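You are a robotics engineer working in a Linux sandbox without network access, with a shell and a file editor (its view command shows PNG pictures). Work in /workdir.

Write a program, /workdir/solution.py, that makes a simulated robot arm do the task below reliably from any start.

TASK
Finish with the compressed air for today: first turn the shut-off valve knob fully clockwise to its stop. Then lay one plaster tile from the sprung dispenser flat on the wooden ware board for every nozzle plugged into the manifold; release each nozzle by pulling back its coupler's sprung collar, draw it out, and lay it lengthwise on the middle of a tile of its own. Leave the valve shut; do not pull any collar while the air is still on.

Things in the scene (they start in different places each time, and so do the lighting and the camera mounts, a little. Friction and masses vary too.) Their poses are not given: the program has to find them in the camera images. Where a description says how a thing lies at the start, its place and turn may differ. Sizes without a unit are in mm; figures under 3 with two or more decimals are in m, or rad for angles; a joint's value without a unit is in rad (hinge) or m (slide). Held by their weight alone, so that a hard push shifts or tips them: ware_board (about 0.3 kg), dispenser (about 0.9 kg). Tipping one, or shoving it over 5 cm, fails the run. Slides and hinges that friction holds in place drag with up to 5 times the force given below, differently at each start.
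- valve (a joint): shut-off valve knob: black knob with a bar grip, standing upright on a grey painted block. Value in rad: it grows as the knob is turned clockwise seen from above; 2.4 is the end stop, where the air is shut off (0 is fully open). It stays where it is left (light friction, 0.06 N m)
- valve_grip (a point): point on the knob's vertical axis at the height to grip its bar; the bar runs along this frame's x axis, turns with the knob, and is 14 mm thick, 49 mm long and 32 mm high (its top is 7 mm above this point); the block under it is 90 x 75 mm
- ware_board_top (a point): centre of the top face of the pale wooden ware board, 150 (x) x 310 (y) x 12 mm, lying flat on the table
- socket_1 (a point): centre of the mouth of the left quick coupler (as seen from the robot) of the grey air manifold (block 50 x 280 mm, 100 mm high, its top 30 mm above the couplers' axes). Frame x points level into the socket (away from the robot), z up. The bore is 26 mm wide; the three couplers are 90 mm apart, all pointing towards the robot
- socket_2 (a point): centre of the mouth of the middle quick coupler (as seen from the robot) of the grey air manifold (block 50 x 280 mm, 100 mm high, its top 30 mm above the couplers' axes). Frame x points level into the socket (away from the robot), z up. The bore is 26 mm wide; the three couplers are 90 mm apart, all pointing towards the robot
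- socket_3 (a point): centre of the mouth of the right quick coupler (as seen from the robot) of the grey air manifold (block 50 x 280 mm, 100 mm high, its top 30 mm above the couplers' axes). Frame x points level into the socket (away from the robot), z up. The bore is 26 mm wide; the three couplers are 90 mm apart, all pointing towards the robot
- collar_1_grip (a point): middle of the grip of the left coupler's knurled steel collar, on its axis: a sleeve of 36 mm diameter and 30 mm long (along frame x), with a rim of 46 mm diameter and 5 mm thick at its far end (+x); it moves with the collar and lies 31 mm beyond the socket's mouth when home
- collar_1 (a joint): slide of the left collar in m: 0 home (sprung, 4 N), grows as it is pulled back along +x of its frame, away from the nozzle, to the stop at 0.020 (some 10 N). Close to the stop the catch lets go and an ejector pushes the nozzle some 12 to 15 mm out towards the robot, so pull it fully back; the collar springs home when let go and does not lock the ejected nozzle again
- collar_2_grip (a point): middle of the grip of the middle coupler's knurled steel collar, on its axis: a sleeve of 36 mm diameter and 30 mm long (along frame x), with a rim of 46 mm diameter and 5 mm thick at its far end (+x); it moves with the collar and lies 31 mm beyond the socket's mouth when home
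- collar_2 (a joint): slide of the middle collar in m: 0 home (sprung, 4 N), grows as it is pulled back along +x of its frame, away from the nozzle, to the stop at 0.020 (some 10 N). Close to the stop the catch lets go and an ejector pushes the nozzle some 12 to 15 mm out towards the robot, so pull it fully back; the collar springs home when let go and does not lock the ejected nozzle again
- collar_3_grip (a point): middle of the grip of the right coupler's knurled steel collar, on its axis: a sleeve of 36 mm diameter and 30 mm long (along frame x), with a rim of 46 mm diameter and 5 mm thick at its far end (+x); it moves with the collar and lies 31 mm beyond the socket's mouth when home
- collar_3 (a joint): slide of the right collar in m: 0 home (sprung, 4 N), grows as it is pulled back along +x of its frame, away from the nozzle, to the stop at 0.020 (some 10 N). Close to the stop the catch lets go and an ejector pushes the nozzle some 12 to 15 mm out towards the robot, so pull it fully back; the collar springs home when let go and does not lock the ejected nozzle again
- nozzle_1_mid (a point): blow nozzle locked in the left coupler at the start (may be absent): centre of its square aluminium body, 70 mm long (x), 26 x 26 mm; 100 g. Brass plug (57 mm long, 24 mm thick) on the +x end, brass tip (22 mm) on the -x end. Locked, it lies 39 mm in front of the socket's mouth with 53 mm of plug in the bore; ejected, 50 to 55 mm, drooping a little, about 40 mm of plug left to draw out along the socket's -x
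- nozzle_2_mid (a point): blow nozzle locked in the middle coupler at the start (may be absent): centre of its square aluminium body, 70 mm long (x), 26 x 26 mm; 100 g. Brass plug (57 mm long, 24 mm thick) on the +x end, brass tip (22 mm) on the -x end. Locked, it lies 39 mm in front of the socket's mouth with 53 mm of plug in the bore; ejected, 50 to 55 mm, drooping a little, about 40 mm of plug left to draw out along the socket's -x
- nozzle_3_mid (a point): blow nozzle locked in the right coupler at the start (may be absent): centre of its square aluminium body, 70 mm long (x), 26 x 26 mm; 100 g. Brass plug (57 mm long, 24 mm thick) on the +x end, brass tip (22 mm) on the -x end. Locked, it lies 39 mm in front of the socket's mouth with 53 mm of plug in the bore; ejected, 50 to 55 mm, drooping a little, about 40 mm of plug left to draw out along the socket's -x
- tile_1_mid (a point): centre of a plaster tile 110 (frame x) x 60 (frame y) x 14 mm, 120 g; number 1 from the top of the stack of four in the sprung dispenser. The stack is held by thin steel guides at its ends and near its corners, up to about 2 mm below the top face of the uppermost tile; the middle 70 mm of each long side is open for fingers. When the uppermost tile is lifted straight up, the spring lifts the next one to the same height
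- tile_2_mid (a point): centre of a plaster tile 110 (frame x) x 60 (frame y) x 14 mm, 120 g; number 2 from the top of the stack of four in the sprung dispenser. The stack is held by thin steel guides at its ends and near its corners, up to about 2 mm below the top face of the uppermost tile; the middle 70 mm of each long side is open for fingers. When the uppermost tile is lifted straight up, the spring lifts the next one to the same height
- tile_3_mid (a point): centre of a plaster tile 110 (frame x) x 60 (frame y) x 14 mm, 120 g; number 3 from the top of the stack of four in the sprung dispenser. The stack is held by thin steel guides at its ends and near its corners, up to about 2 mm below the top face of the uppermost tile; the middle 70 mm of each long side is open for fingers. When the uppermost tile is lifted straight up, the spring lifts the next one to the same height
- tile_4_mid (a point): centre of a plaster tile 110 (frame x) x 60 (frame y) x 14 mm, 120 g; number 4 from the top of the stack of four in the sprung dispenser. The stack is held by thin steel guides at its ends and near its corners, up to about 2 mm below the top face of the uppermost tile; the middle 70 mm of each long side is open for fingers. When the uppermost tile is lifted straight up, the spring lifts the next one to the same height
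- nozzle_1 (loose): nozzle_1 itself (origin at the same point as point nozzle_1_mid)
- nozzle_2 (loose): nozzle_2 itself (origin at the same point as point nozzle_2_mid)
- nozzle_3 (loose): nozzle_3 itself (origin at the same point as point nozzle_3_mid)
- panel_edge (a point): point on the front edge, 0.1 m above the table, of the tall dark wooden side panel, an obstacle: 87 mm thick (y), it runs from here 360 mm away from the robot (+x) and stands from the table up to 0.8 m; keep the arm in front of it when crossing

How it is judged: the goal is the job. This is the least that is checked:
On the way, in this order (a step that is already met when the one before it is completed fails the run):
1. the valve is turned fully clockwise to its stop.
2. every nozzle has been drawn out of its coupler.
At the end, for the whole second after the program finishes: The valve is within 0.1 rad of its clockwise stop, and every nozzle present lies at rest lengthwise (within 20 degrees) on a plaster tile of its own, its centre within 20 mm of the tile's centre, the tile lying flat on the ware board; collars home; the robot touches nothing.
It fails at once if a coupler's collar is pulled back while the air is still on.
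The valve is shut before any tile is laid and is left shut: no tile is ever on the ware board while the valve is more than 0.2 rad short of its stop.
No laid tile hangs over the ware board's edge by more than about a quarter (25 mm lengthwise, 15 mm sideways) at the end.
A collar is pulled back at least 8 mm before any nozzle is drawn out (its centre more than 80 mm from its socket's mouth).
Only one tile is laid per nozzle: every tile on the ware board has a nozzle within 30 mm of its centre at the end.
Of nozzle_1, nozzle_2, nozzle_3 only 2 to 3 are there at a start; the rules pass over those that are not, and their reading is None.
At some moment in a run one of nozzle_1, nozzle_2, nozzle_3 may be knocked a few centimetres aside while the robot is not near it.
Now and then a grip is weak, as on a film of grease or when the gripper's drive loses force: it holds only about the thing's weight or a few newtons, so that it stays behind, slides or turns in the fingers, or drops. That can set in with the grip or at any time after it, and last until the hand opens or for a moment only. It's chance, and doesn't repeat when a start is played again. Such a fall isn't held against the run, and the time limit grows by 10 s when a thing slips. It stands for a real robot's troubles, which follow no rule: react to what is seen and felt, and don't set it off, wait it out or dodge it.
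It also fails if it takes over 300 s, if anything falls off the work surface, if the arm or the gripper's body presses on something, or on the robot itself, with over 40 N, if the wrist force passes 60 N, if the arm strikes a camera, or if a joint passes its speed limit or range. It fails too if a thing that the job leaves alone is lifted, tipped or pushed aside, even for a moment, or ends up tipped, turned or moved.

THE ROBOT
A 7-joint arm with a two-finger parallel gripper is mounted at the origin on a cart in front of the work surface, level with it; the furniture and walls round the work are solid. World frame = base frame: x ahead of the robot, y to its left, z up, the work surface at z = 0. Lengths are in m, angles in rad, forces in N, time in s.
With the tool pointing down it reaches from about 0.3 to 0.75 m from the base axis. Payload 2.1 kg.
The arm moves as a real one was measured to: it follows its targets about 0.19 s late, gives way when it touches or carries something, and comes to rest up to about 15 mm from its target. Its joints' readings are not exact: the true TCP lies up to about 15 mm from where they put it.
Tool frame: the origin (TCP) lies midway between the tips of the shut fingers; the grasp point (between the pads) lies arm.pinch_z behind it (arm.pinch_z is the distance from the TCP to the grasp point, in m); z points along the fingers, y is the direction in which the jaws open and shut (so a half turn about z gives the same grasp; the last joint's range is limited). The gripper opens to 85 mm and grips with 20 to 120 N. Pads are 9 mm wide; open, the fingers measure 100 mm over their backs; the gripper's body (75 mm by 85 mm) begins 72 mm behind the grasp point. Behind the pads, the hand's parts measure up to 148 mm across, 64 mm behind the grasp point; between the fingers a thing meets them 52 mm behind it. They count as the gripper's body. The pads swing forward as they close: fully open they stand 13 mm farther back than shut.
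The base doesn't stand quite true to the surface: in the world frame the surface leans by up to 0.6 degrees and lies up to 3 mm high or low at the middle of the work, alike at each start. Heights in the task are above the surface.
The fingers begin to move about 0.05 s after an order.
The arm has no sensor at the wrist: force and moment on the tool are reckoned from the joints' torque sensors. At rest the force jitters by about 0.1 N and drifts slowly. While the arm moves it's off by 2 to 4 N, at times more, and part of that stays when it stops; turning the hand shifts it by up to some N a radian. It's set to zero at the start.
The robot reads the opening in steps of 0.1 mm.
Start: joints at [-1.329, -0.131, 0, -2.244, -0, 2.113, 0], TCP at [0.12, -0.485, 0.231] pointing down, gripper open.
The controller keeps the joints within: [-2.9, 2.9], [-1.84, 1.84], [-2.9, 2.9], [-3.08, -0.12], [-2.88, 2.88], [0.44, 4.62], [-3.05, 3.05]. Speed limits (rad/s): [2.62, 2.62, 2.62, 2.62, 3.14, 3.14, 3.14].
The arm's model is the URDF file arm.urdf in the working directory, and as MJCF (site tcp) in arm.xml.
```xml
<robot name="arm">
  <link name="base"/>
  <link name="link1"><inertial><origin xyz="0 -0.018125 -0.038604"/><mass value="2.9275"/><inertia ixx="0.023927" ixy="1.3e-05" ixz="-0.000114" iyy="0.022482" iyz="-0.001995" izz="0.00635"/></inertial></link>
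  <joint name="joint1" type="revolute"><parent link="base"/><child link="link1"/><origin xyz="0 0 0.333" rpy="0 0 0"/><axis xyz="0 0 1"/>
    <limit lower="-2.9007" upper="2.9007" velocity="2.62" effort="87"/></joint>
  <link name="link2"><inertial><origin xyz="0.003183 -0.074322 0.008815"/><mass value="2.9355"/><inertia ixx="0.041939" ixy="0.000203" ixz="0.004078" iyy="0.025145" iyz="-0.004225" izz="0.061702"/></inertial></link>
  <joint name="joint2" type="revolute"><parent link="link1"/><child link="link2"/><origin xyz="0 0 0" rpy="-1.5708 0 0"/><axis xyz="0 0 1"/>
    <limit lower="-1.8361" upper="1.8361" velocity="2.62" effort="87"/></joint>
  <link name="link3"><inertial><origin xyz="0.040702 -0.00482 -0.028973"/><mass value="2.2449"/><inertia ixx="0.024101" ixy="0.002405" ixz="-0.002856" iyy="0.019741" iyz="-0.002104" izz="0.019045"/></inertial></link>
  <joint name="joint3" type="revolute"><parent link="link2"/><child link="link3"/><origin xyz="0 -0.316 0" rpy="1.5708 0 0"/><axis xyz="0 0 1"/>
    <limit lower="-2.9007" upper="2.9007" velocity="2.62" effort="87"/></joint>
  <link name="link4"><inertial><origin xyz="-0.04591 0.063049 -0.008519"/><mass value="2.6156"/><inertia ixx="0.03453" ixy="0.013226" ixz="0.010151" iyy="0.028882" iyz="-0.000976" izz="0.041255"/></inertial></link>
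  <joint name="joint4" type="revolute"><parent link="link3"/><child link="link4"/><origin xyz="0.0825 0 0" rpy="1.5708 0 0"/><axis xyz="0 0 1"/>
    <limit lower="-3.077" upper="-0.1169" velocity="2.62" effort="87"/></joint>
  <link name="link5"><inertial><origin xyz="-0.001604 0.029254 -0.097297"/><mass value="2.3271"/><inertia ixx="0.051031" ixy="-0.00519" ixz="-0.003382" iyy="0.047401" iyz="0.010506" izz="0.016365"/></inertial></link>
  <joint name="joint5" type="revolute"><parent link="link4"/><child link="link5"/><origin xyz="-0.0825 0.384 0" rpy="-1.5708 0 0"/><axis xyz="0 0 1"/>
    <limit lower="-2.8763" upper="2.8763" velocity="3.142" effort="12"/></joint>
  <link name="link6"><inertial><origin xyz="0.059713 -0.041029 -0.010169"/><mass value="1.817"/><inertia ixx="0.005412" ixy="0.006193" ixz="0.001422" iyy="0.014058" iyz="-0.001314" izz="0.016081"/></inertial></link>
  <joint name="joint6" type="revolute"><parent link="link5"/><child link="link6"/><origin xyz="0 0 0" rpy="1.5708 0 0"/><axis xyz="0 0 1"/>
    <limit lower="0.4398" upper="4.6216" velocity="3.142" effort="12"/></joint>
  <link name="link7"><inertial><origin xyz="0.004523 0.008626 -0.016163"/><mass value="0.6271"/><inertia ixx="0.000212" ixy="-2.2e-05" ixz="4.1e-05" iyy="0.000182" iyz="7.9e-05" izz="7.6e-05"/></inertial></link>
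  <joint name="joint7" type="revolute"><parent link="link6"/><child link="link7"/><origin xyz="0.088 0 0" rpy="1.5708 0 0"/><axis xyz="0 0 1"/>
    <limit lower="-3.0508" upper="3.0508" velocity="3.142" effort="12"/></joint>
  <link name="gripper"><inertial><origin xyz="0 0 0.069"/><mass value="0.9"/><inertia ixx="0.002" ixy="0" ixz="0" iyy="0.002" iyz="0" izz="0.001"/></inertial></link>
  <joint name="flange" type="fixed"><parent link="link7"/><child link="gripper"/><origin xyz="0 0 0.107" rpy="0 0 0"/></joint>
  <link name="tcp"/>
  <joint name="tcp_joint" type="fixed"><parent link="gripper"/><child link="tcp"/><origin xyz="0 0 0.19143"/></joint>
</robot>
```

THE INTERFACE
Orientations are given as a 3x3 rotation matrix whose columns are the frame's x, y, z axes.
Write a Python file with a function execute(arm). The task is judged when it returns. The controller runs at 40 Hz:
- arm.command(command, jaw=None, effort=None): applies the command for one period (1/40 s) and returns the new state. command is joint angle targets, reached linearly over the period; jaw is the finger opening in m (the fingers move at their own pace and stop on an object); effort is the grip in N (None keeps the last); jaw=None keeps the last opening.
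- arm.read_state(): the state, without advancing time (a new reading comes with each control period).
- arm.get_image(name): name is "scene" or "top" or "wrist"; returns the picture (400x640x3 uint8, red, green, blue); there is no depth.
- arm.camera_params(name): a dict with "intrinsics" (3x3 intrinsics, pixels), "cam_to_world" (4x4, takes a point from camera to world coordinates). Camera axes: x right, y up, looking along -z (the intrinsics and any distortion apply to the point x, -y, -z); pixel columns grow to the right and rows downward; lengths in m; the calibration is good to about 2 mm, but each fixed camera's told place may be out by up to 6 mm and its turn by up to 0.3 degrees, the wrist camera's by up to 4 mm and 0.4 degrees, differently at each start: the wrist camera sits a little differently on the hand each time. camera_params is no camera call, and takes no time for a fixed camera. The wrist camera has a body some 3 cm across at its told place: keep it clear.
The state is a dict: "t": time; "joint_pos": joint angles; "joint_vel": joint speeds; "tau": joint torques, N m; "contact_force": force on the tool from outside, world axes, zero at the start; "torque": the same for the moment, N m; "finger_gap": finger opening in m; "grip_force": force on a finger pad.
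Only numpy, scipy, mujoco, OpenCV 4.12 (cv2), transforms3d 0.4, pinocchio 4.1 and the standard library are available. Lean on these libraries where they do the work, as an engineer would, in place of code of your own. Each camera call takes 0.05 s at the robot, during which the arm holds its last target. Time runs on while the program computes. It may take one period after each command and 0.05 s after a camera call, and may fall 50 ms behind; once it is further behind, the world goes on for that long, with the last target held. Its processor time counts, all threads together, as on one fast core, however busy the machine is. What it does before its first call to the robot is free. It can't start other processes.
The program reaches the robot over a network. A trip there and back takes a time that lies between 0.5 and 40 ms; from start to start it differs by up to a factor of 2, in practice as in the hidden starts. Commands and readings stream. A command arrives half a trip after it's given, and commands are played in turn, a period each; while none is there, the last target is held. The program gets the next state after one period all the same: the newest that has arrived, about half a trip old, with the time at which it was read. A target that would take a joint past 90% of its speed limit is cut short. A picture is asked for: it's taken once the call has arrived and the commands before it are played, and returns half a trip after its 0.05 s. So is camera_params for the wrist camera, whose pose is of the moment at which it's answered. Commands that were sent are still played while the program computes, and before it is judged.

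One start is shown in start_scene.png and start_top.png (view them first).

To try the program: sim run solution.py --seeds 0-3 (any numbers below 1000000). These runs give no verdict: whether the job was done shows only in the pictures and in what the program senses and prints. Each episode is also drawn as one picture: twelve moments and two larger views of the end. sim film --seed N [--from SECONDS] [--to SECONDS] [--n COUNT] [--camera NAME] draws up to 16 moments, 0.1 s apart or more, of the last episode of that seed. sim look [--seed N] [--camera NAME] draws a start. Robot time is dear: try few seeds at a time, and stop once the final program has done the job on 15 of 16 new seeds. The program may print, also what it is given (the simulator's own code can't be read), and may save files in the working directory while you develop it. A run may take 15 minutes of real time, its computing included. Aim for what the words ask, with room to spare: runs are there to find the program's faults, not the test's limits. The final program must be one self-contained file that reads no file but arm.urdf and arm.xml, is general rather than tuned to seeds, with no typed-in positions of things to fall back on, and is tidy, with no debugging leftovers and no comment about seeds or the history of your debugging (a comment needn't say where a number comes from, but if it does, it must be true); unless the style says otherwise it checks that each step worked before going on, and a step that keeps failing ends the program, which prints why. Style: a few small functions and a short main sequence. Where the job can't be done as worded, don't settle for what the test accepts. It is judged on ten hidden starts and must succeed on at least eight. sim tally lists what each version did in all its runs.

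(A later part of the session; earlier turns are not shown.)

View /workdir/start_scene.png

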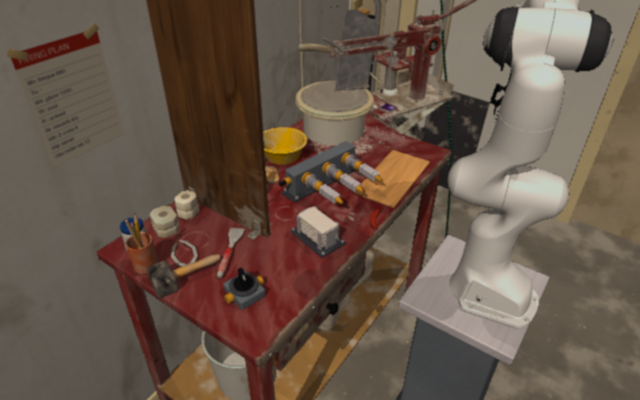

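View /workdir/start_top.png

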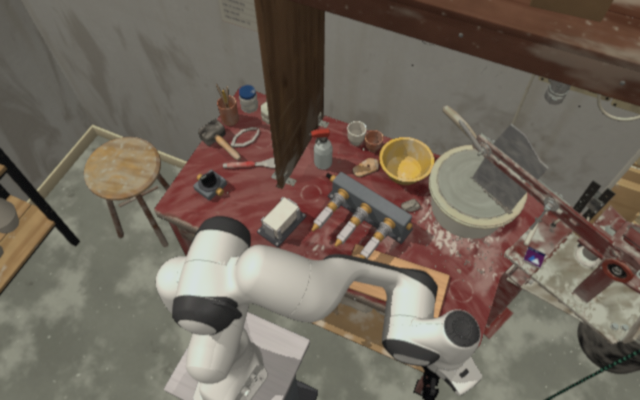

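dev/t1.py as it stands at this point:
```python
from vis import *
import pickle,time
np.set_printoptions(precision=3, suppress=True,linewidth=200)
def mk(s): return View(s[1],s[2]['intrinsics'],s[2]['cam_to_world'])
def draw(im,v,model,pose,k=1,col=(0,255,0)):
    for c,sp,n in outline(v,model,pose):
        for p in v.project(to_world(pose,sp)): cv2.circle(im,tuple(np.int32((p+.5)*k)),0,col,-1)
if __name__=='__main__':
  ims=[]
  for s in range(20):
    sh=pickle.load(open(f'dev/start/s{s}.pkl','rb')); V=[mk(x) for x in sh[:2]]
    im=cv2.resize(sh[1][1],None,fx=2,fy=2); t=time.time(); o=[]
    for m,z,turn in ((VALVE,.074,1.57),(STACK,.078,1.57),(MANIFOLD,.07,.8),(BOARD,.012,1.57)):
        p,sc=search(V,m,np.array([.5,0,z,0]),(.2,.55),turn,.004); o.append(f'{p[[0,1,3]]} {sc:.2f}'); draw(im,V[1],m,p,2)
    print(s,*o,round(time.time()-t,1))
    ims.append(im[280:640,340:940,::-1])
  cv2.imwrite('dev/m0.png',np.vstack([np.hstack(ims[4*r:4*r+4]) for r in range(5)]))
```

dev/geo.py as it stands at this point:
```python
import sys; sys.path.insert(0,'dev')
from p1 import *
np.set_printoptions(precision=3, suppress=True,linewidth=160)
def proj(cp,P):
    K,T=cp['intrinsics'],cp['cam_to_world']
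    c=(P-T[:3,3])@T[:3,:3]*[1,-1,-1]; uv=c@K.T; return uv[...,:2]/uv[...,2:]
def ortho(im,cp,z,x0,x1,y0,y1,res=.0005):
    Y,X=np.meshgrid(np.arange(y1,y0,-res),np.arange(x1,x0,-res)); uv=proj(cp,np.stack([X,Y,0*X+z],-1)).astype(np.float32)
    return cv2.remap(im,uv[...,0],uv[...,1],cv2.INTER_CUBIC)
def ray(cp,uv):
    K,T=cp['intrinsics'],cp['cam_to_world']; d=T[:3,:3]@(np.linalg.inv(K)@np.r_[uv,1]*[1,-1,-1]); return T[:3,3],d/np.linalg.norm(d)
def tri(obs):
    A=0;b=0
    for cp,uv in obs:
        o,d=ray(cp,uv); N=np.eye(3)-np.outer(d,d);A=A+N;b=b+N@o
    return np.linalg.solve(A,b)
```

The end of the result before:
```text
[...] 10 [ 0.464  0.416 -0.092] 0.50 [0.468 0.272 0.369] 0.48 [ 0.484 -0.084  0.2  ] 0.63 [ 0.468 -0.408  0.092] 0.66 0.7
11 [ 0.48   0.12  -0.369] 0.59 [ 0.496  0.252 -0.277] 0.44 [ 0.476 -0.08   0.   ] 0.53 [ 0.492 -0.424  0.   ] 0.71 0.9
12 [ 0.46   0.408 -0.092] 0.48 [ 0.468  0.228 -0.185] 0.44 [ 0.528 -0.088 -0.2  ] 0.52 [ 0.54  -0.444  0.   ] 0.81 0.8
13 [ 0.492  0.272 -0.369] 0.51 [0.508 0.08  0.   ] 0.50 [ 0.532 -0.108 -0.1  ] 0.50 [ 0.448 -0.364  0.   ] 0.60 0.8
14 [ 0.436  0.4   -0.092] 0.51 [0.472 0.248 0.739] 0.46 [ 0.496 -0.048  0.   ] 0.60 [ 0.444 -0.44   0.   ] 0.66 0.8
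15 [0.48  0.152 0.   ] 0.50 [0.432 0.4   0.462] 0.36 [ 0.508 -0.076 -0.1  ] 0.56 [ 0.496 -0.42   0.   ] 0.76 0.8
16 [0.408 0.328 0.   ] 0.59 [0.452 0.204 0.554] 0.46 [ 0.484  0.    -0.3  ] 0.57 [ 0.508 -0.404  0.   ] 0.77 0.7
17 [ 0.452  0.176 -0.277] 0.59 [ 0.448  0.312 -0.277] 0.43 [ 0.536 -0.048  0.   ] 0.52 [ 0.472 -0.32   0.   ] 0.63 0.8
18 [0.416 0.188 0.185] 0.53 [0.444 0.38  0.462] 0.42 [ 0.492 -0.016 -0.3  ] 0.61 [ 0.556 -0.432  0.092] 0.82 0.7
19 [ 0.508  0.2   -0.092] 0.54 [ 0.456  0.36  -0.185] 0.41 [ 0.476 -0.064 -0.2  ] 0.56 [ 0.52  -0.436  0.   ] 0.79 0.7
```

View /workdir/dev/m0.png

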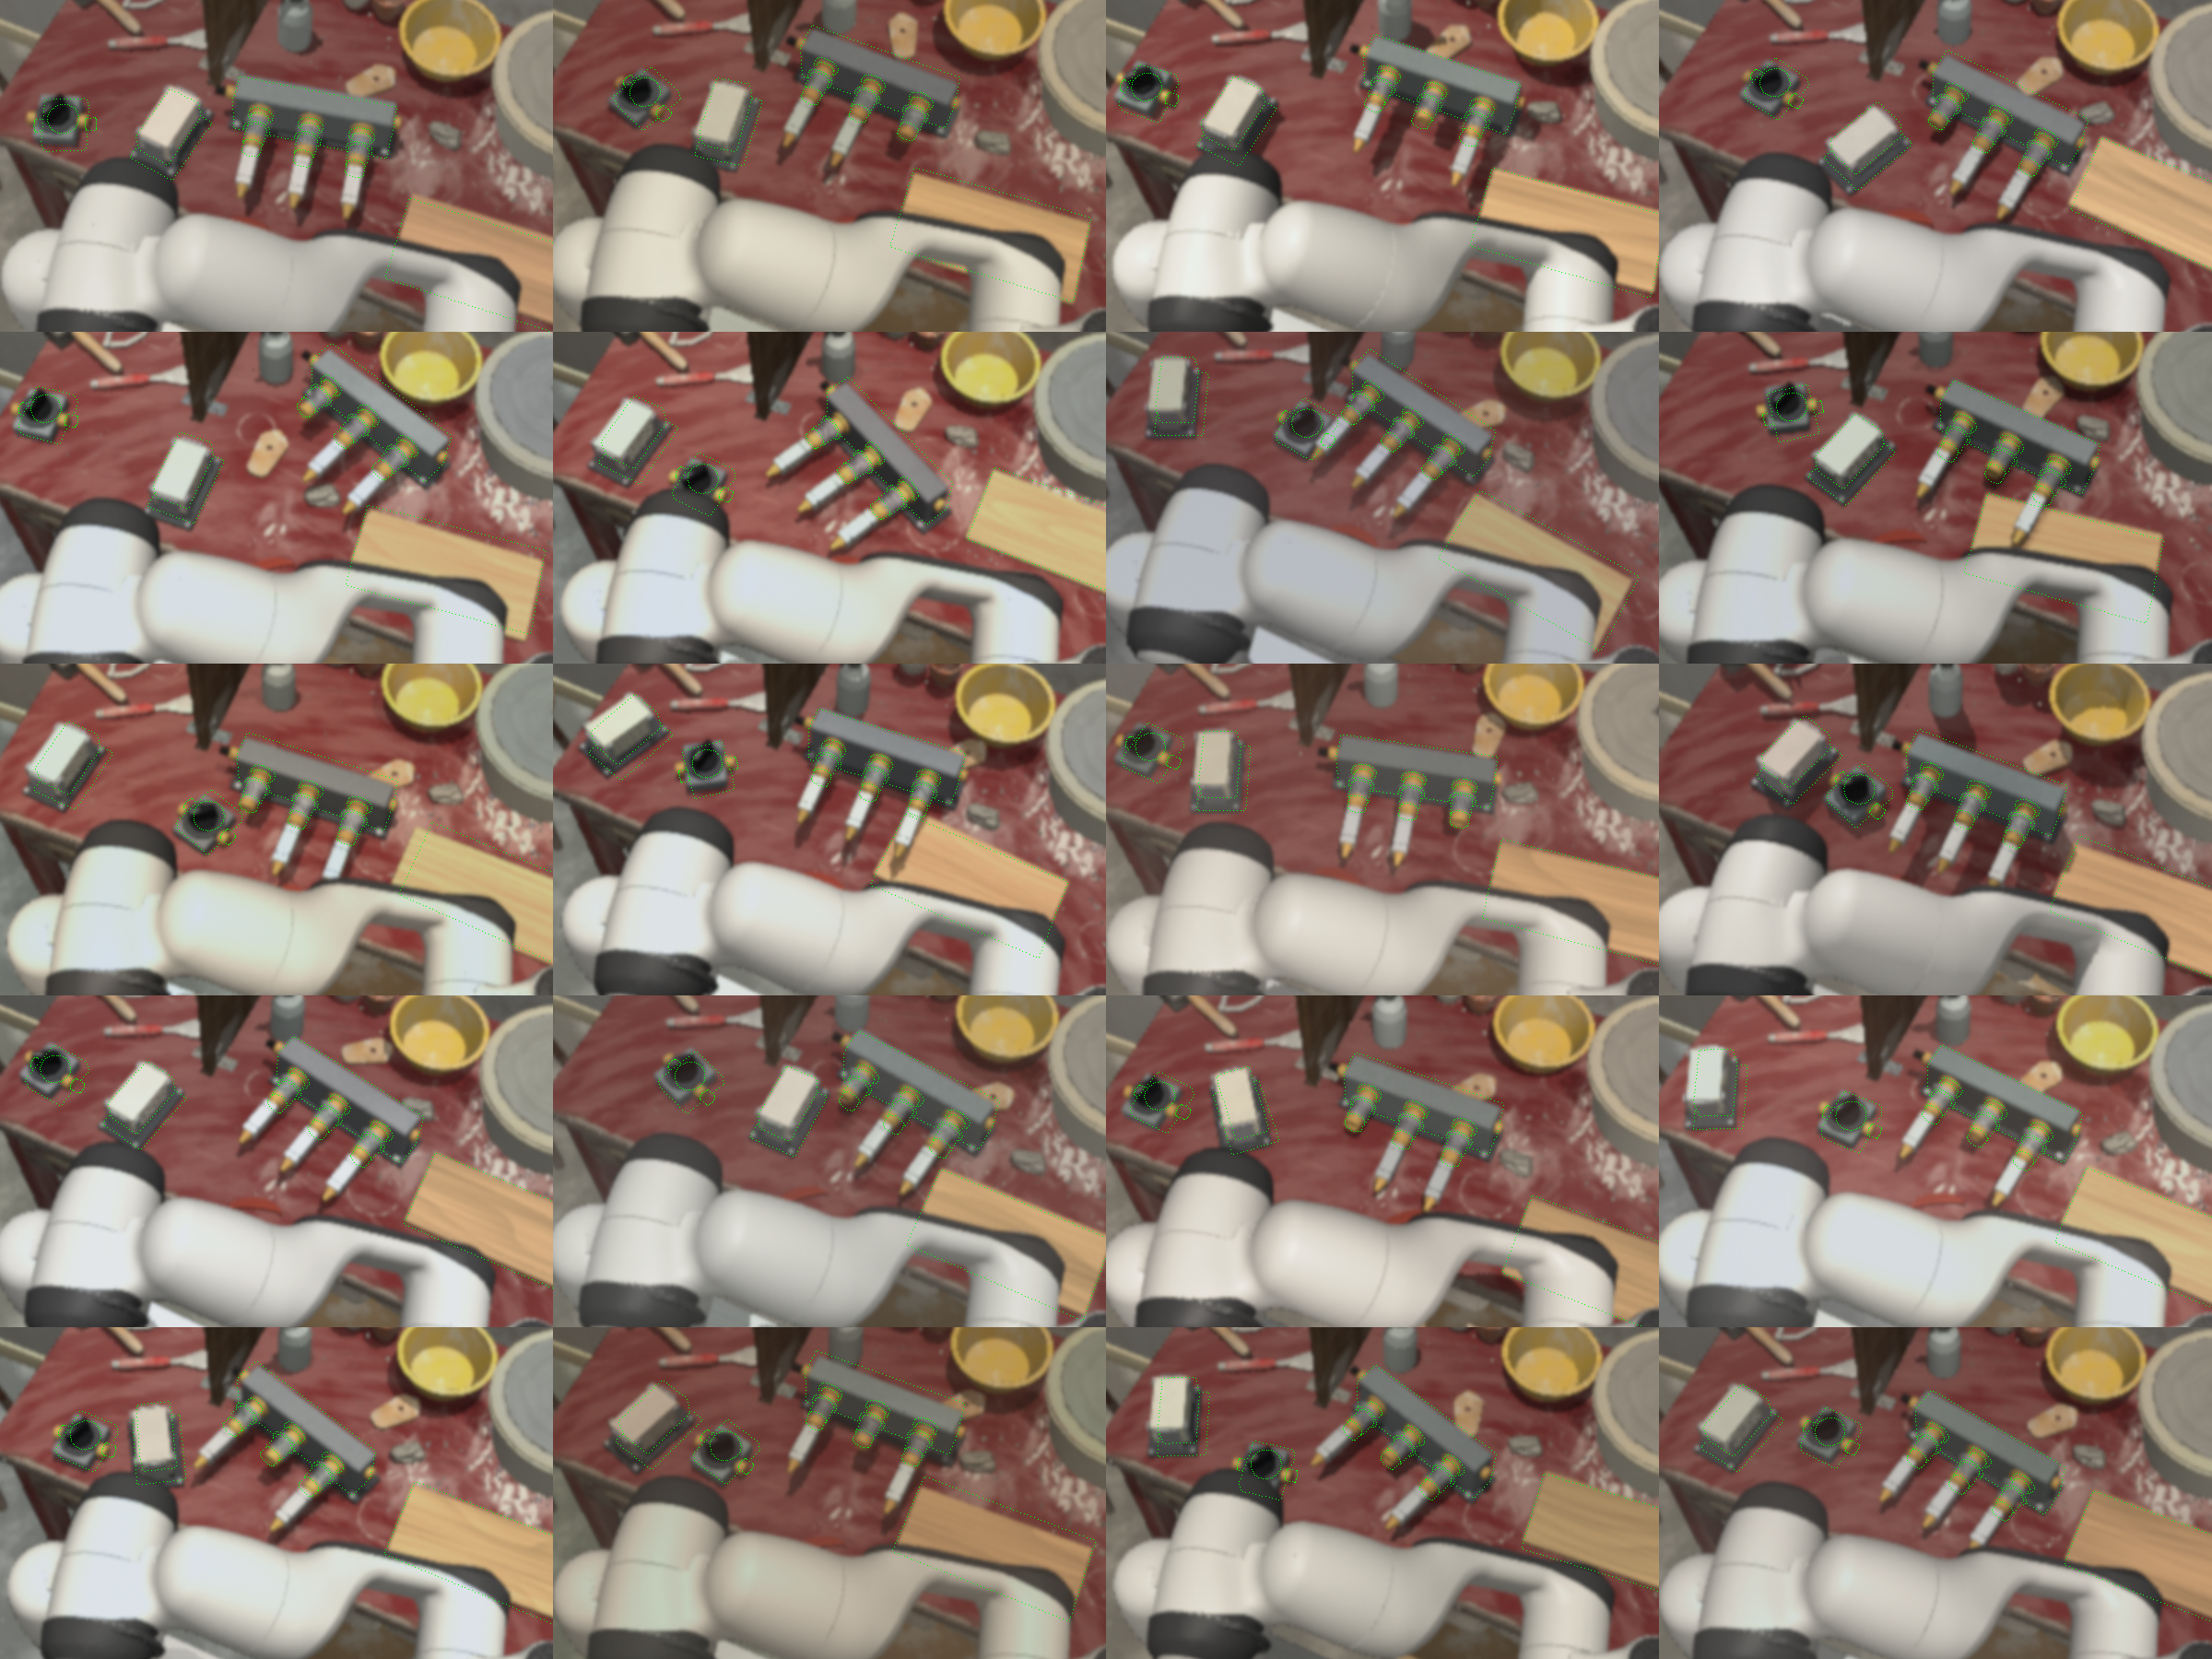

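```bash
cd /workdir; cat > dev/t2.py <<'E'
from t1 import *
from geo import fk,tri
def find_panel(views):
    x, y, z = np.meshgrid(np.arange(0.4, 0.9, 0.004), np.arange(-0.5, 0.5, 0.004), np.arange(0.15, 0.45, 0.03), indexing="ij")
    points = np.stack([x, y, z], -1).reshape(len(x), -1, 3)
    seen = [view.sample(view.maps["brown"], view.project(points)).reshape(x.shape).mean(2) for view in views]
    solid = np.minimum(*seen)
    n,l,st,_=cv2.connectedComponentsWithStats(np.uint8(solid>.5)); k=1+st[1:,4].argmax()
    i,j=np.nonzero(l==k); f=i<=i.min()+2
    return np.array([x[i.min(),0,0], y[0,j[f],0].mean()]), solid
ims=[];E=[];pads=[]
for s in range(20):
    sh=pickle.load(open(f'dev/start/s{s}.pkl','rb')); V=[mk(x) for x in sh[:2]]
    p,solid=find_panel(V); ims.append(solid)
    w=sh[2]; tp,R=fk(w[3]['joint_pos']); T=np.eye(4);T[:3,:3]=R;T[:3,3]=tp
    v=View(w[1],w[2]['intrinsics'],np.linalg.inv(T)@w[2]['cam_to_world'])
    PADS=[('dark',box((-4.5,4.5),(y,),(-50,-13))) for y in (-42.7,42.7)]
    q,sc=search([v],PADS,np.zeros(4),.008,0,.0005)
    q2,f=refine(v,PADS,q,(.005,.005,.005,1e-4))
    print(s,p,q[:3]*1000,q2[:3]*1000,round(f,2)); E.append(q2[:3]*1000)
    im=cv2.resize(w[1],None,fx=3,fy=3,interpolation=cv2.INTER_CUBIC);draw(im,v,PADS,q2,3);pads.append(im[700:960,440:1240,::-1])
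print(np.mean(E,0),np.std(E,0))
cv2.imwrite('dev/m0.png',np.vstack([cv2.resize(cv2.cvtColor(np.uint8(255*np.vstack([np.hstack(ims[5*r:5*r+5]) for r in range(4)])),cv2.COLOR_GRAY2BGR),(1600,640))]+[np.hstack(pads[2*r:2*r+2]) for r in (0,1,5)]))
sh=pickle.load(open(f'dev/start/s1.pkl','rb'))
E
python dev/t2.py
cat > dev/a6.py <<'E'
from geo import *
from scipy.signal import savgol_filter
log,shots=pickle.load(open(f'dev/p1_0.pkl','rb'))
qd=np.array([l[0] for l in log]);q=np.array([l[1]['joint_pos'] for l in log]);v=np.array([l[1]['joint_vel'] for l in log])
a=savgol_filter(v,7,2,deriv=1,delta=.025,axis=0);M.opt.gravity[:]=0
for lag in (3,3.25,3.5):
  A=[]
  for i in range(5,800):
    fk(q[i]);J=np.zeros((6,7));mujoco.mj_jacBody(M,D,J[:3],J[3:],8)
    D.qvel[:]=v[i];D.qacc[:]=a[i];mujoco.mj_inverse(M,D);tau=D.qfrc_inverse.copy()
    k=int(lag);e=qd[i-k]*(1-(lag-k))+qd[i-k-1]*(lag-k)-q[i]
    K=J.T@np.diag([400]*3+[15]*3)@J+np.diag([40,30,50,25,35,25,10]);Kd=J.T@np.diag([37]*3+[2]*3)@J+np.diag([4,6,5,5,3,2,1])
    r=K@e-Kd@v[i]-tau
    for j in range(7):
        if abs(v[i,j])>.02: A.append((j,r[j],np.sign(v[i,j]),v[i,j],1,J[2,j]))
  A=np.array(A);print(lag)
  for j in (0,1,3,5,6):
    B=A[A[:,0]==j];X=B[:,2:5];y=B[:,1];c=np.linalg.lstsq(X,y,rcond=None)[0];print(j,c,np.std(y-X@c).round(3),B[:,5].mean())
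E
python dev/a6.py
```

View /workdir/dev/m0.png

```text
0 [0.584 0.155] [ 2.5 -2.5  0. ] [ 2.477 -1.715 -3.609] 0.67
1 [0.584 0.171] [2.  2.5 0. ] [ 2.109  2.139 -3.113] 0.66
2 [0.588 0.162] [ 3.  -1.5  0. ] [ 3.15  -1.093 -1.375] 0.64
3 [0.592 0.161] [-0.5 -1.   0. ] [-0.308 -1.144 -5.634] 0.57
4 [0.588 0.162] [-1. -1.  0.] [-0.093 -0.609  0.727] 0.58
5 [0.592 0.163] [-4. -2.  0.] [-3.037 -1.827 -1.376] 0.66
6 [0.596 0.165] [ 0.  -2.5  0. ] [ 0.018 -2.095 -6.262] 0.61
7 [0.584 0.161] [0. 0. 0.] [ 0.216 -0.019 -4.466] 0.58
8 [0.592 0.161] [1. 1. 0.] [ 0.682  0.422 -3.592] 0.62
9 [0.592 0.158] [-0.5 -3.   0. ] [-0.058 -2.713 -4.699] 0.41
10 [0.588 0.164] [2.5 2.  0. ] [ 2.658  1.99  -0.6  ] 0.67
11 [0.58  0.163] [ 4.  -2.5  0. ] [ 3.026 -2.123 -1.409] 0.65
12 [0.588 0.159] [-2.  -0.5  0. ] [-1.473 -0.6   -6.027] 0.61
13 [0.588 0.158] [ 0.  -3.5  0. ] [ 0.024 -3.039 -4.853] 0.45
14 [0.584 0.172] [ 2. -2.  0.] [ 2.397 -1.385 -2.609] 0.49
15 [0.58  0.162] [-1.   3.5  0. ] [-0.629  2.429 -6.368] 0.56
16 [0.592 0.161] [2.5 0.  0. ] [ 1.963 -0.452 -5.521] 0.44
17 [0.588 0.17 ] [-3.  0.  0.] [-2.541 -0.233 -5.405] 0.61
18 [0.584 0.163] [ 2.5 -1.5  0. ] [ 2.037 -1.506 -5.82 ] 0.59
19 [0.584 0.167] [1.  1.5 0. ] [ 0.571  1.092 -3.35 ] 0.58
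[ 0.659 -0.624 -3.768] [1.746 1.541 2.041]
3
0 [0.354 2.562 0.354] 0.105 0.0
1 [ 0.951  1.088 -1.142] 0.114 -0.485847936072318
3 [0.717 1.329 0.774] 0.066 0.44217033520640764
5 [0.744 0.469 0.143] 0.028 0.08771138132995733
6 [ 0.314  0.391 -0.071] 0.026 -9.965093497109416e-22
3.25
0 [0.342 1.764 0.342] 0.114 0.0
1 [ 0.938  0.8   -1.137] 0.078 -0.485847936072318
3 [0.728 0.853 0.769] 0.056 0.44217033520640764
5 [0.732 0.475 0.138] 0.02 0.08771138132995733
6 [ 0.314  0.255 -0.053] 0.01 -9.965093497109416e-22
3.5
0 [0.329 0.967 0.329] 0.141 0.0
1 [ 0.925  0.512 -1.133] 0.074 -0.485847936072318
3 [0.739 0.377 0.764] 0.08 0.44217033520640764
5 [0.721 0.48  0.133] 0.017 0.08771138132995733
6 [ 0.315  0.119 -0.035] 0.015 -9.965093497109416e-22
```

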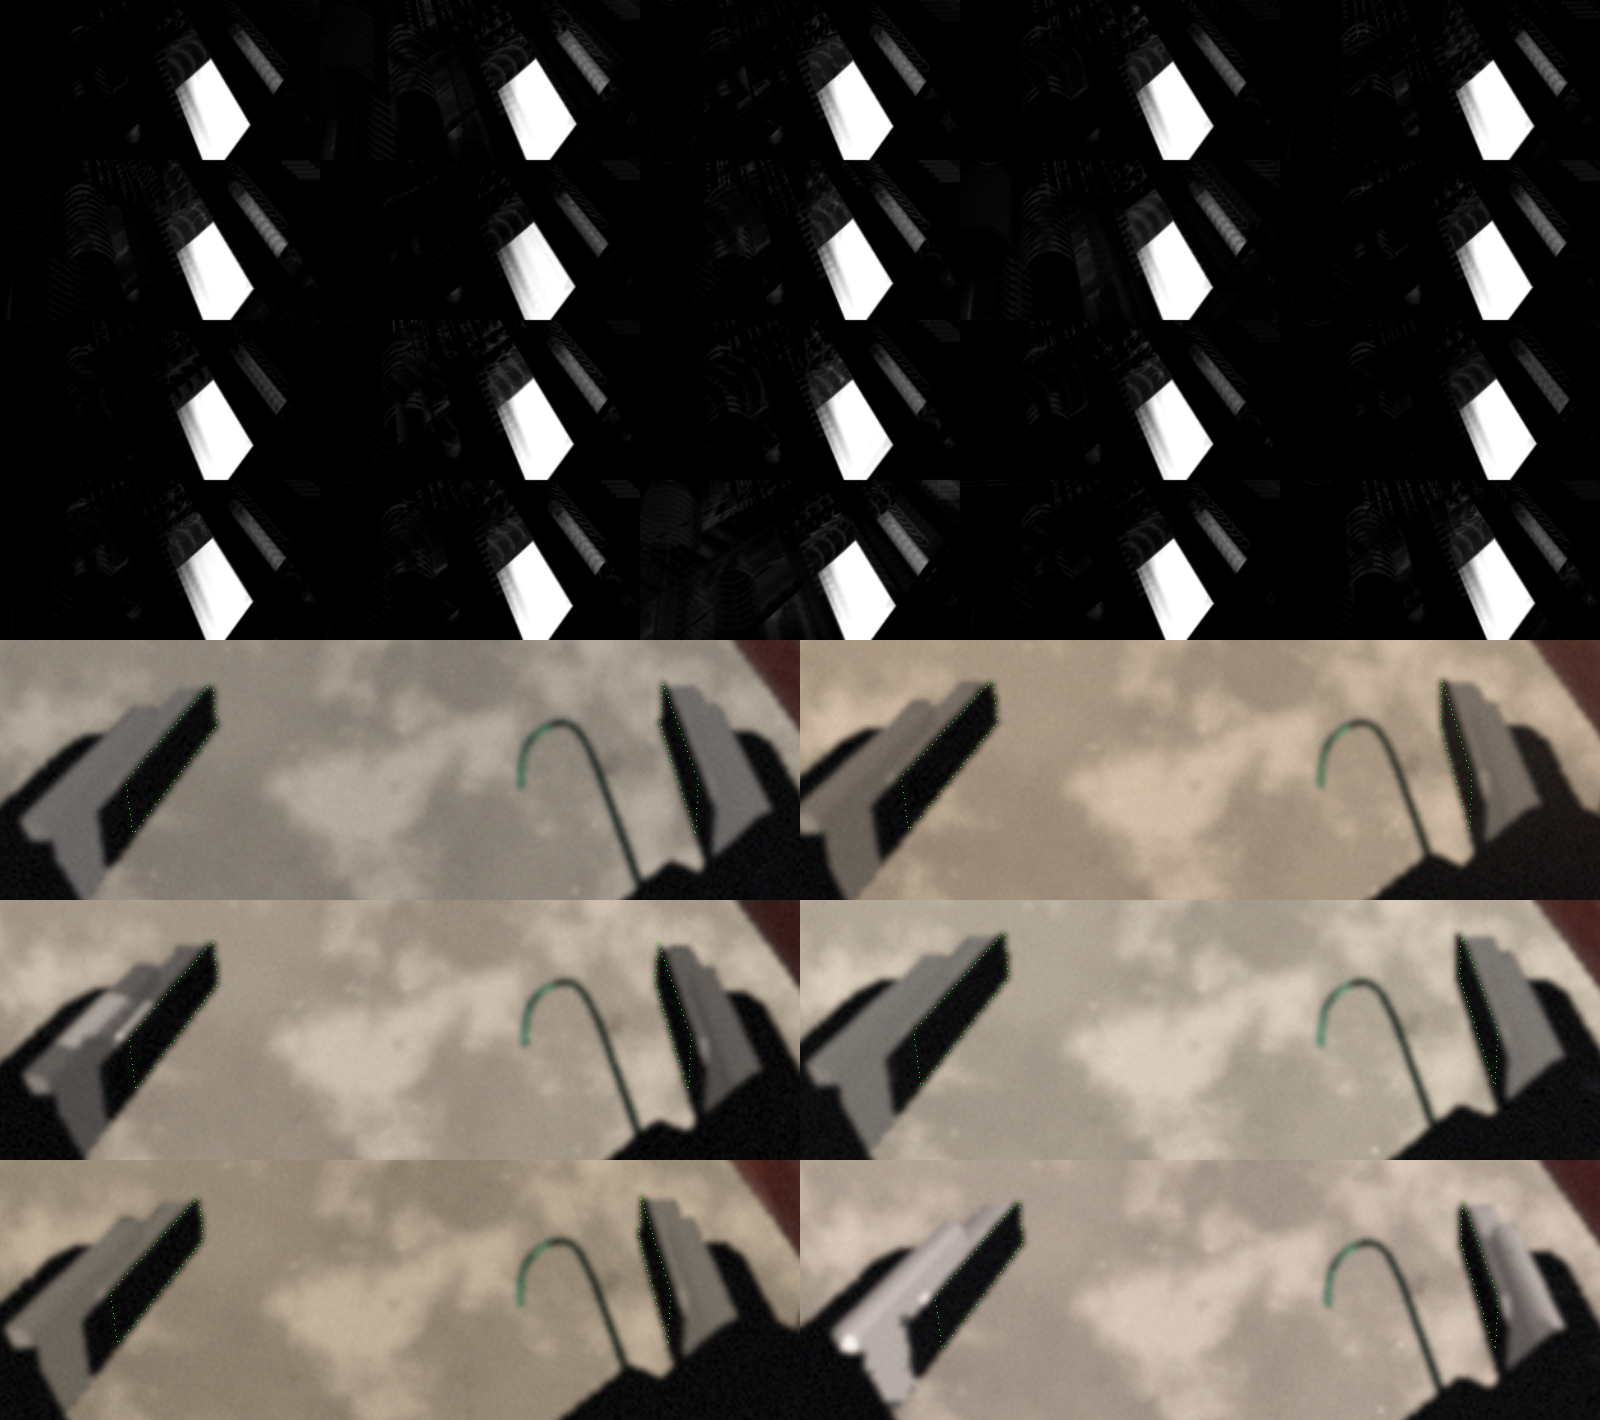

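```bash
cd /workdir; cat > dev/a7.py <<'E'
from geo import *
sh=pickle.load(open(f'dev/start/s1.pkl','rb'))
cv2.imwrite('dev/m0.png',np.vstack([cv2.resize(sh[i][1][:230,260:640,::-1],None,fx=3,fy=3) for i in (0,1)]))
E
python dev/a7.py
cat > dev/fake.py <<'E'
from geo import *
class Fake:
    def __init__(s,fs=1.,load=1.9,delay=2):
        s.m=mujoco.MjModel.from_xml_path('arm.xml');s.d=mujoco.MjData(s.m);s.m.opt.gravity[:]=0;s.m.opt.timestep=.001
        s.m.dof_frictionloss[:]=np.array([.68,.94,.6,.73,.8,.73,.31])*fs; s.m.dof_solimp[:,:2]=.9999;s.m.dof_solref[:,0]=.002
        s.d.qpos[:]=[-1.329,-.131,0,-2.244,0,2.113,0];s.Q=[s.d.qpos.copy()]*(delay+1);s.load=load;mujoco.mj_forward(s.m,s.d);s.old=s.st()
    def st(s): return dict(t=s.d.time,joint_pos=s.d.qpos.copy(),joint_vel=s.d.qvel.copy(),finger_gap=.085,contact_force=np.zeros(3),torque=np.zeros(3))
    def read_state(s): return s.old
    def command(s,q,jaw=None,effort=None):
        s.old=s.st();s.Q.append(np.array(q));a,b=s.Q[0],s.Q[1];s.Q.pop(0);J=np.zeros((6,7))
        for i in range(25):
            mujoco.mj_jacBody(s.m,s.d,J[:3],J[3:],8)
            K=J.T@np.diag([400]*3+[15]*3)@J+np.diag([40,30,50,25,35,25,10]);Kd=J.T@np.diag([37]*3+[2]*3)@J+np.diag([4,6,5,5,3,2,1])
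            s.d.qfrc_applied[:]=K@(a+(b-a)*i/25-s.d.qpos)-Kd@s.d.qvel-J[2]*s.load+s.d.qfrc_bias;mujoco.mj_step(s.m,s.d)
        return s.old
if __name__=='__main__':
    log,_=pickle.load(open('dev/p1_0.pkl','rb'));f=Fake()
    E=np.array([f.command(q)['joint_pos']-s['joint_pos'] for q,s in log]);print(E.std(0)*1000,abs(E).max(0)*1000)
    FR=np.array([.68,.94,.7,.73,.7,.73,.31])
    def run(fs,load,c,eps,ki,lead=0):
        f=Fake(fs,load);q=f.read_state()['joint_pos'];p=fk(q)[0];yaw=-1.329;trim=np.zeros(7);H=[q]*8;res=[];dev=[];st=f.read_state()
        for P,Y,T in [([.45,-.1,.13],0,2.5),([.46,.35,.13],.2,2.5),([.465,.345,.13],.25,.6),([.465,.345,.065],.25,1.2),([.465,.345,.13],.25,1),([.5,-.42,.13],0,3.5),([.5,-.42,.015],0,1.8),([.5,-.42,.13],0,1),([.55,-.1,.13],-.3,2),([.55,-.1,.06],-.3,1.2),([.49,-.08,.06],-.3,1.5)]:
            P=np.array(P);n=int(T*40);e=[]
            for i in range(1,n+41):
                u=min(1,i/n);u=10*u**3-15*u**4+6*u**5
                q=ik(p+(P-p)*u,down(yaw+(Y-yaw)*u),q);J=np.zeros((6,7));mujoco.mj_jacBody(M,D,J[:3],J[3:],8)
                K=J.T@np.diag([400]*3+[15]*3)@J+np.diag([40,30,50,25,35,25,10])
                H.append(q);old=H.pop(0)
                if abs(q-old).max()<.01: trim=np.clip(trim+ki*.025*K@(old-st['joint_pos']),-FR,FR)
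                else: trim*=.95
                tq=c*FR*np.clip((q-st['joint_pos']-lead*st['joint_vel'])/eps,-1,1)+1.9*J[2]+trim
                st=f.command(q+np.linalg.solve(K,tq));x=fk(st['joint_pos'])[0]
                if i-n in (12,20,40): e.append(np.linalg.norm(x-P)*1000)
                if abs(P[2]-p[2])>.03 and np.linalg.norm(P[:2]-p[:2])<1e-3: dev.append(np.linalg.norm((x-P)[:2])*1000)
            res.append(e);p=P;yaw=Y
        return np.r_[np.max(res,0),np.mean(res,0),max(dev)]
    for c,eps,ki,lead in [(.9,.003,0,0),(.9,.002,2,0),(1,.002,2,0),(1,.001,2,.05),(1,.002,3,.05),(1.1,.002,2,.08),(1,.001,3,.1)]:
        print(c,eps,ki,lead,*[run(fs,l,c,eps,ki,lead).round(1) for fs,l in((1,1.9),(1.2,3),(.8,1.5))])
E
python dev/fake.py
```

View /workdir/dev/m0.png

```text
[2.566 2.353 0.81  2.398 0.002 1.73  5.484] [14.729 12.686  4.791 11.538  0.007  7.934 24.638]
0.9 0.003 0 0 [2.9 1.4 1.5 1.2 0.8 0.8 1.7] [3.7 3.7 3.7 2.5 2.6 2.6 2.9] [3.7 1.1 1.1 1.3 0.9 0.9 1.4]
0.9 0.002 2 0 [2.4 3.6 1.8 0.9 1.1 0.7 1.9] [2.4 4.  1.7 1.5 1.2 0.8 2.8] [2.5 3.6 0.8 1.  1.4 0.5 1.4]
1 0.002 2 0 [2.1 3.8 1.1 0.8 1.2 0.7 1.5] [2.2 4.4 1.8 1.5 1.3 0.7 2.5] [2.5 4.  0.7 1.3 1.8 0.4 2.2]
1 0.001 2 0.05 [1.2 2.6 0.9 0.5 0.7 0.5 1.5] [2.  3.  1.7 1.3 1.  0.6 2.3] [1.4 2.9 0.7 0.8 1.  0.4 1.9]
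1 0.002 3 0.05 [1.  3.  1.3 0.6 0.9 0.6 1.8] [1.6 3.4 1.3 1.  1.  0.6 2.5] [1.4 2.7 1.  0.8 1.1 0.5 2.1]
1.1 0.002 2 0.08 [0.7 1.5 1.1 0.5 0.6 0.5 2.2] [1.9 1.8 1.8 1.1 1.  0.8 2.1] [1.4 1.7 1.1 0.6 0.7 0.6 2.5]
1 0.001 3 0.1 [0.8 2.  1.1 0.4 0.5 0.4 3.3] [1.7 1.4 1.4 0.8 0.5 0.4 2.9] [1.3 2.  0.7 0.7 0.7 0.5 3.6]
```

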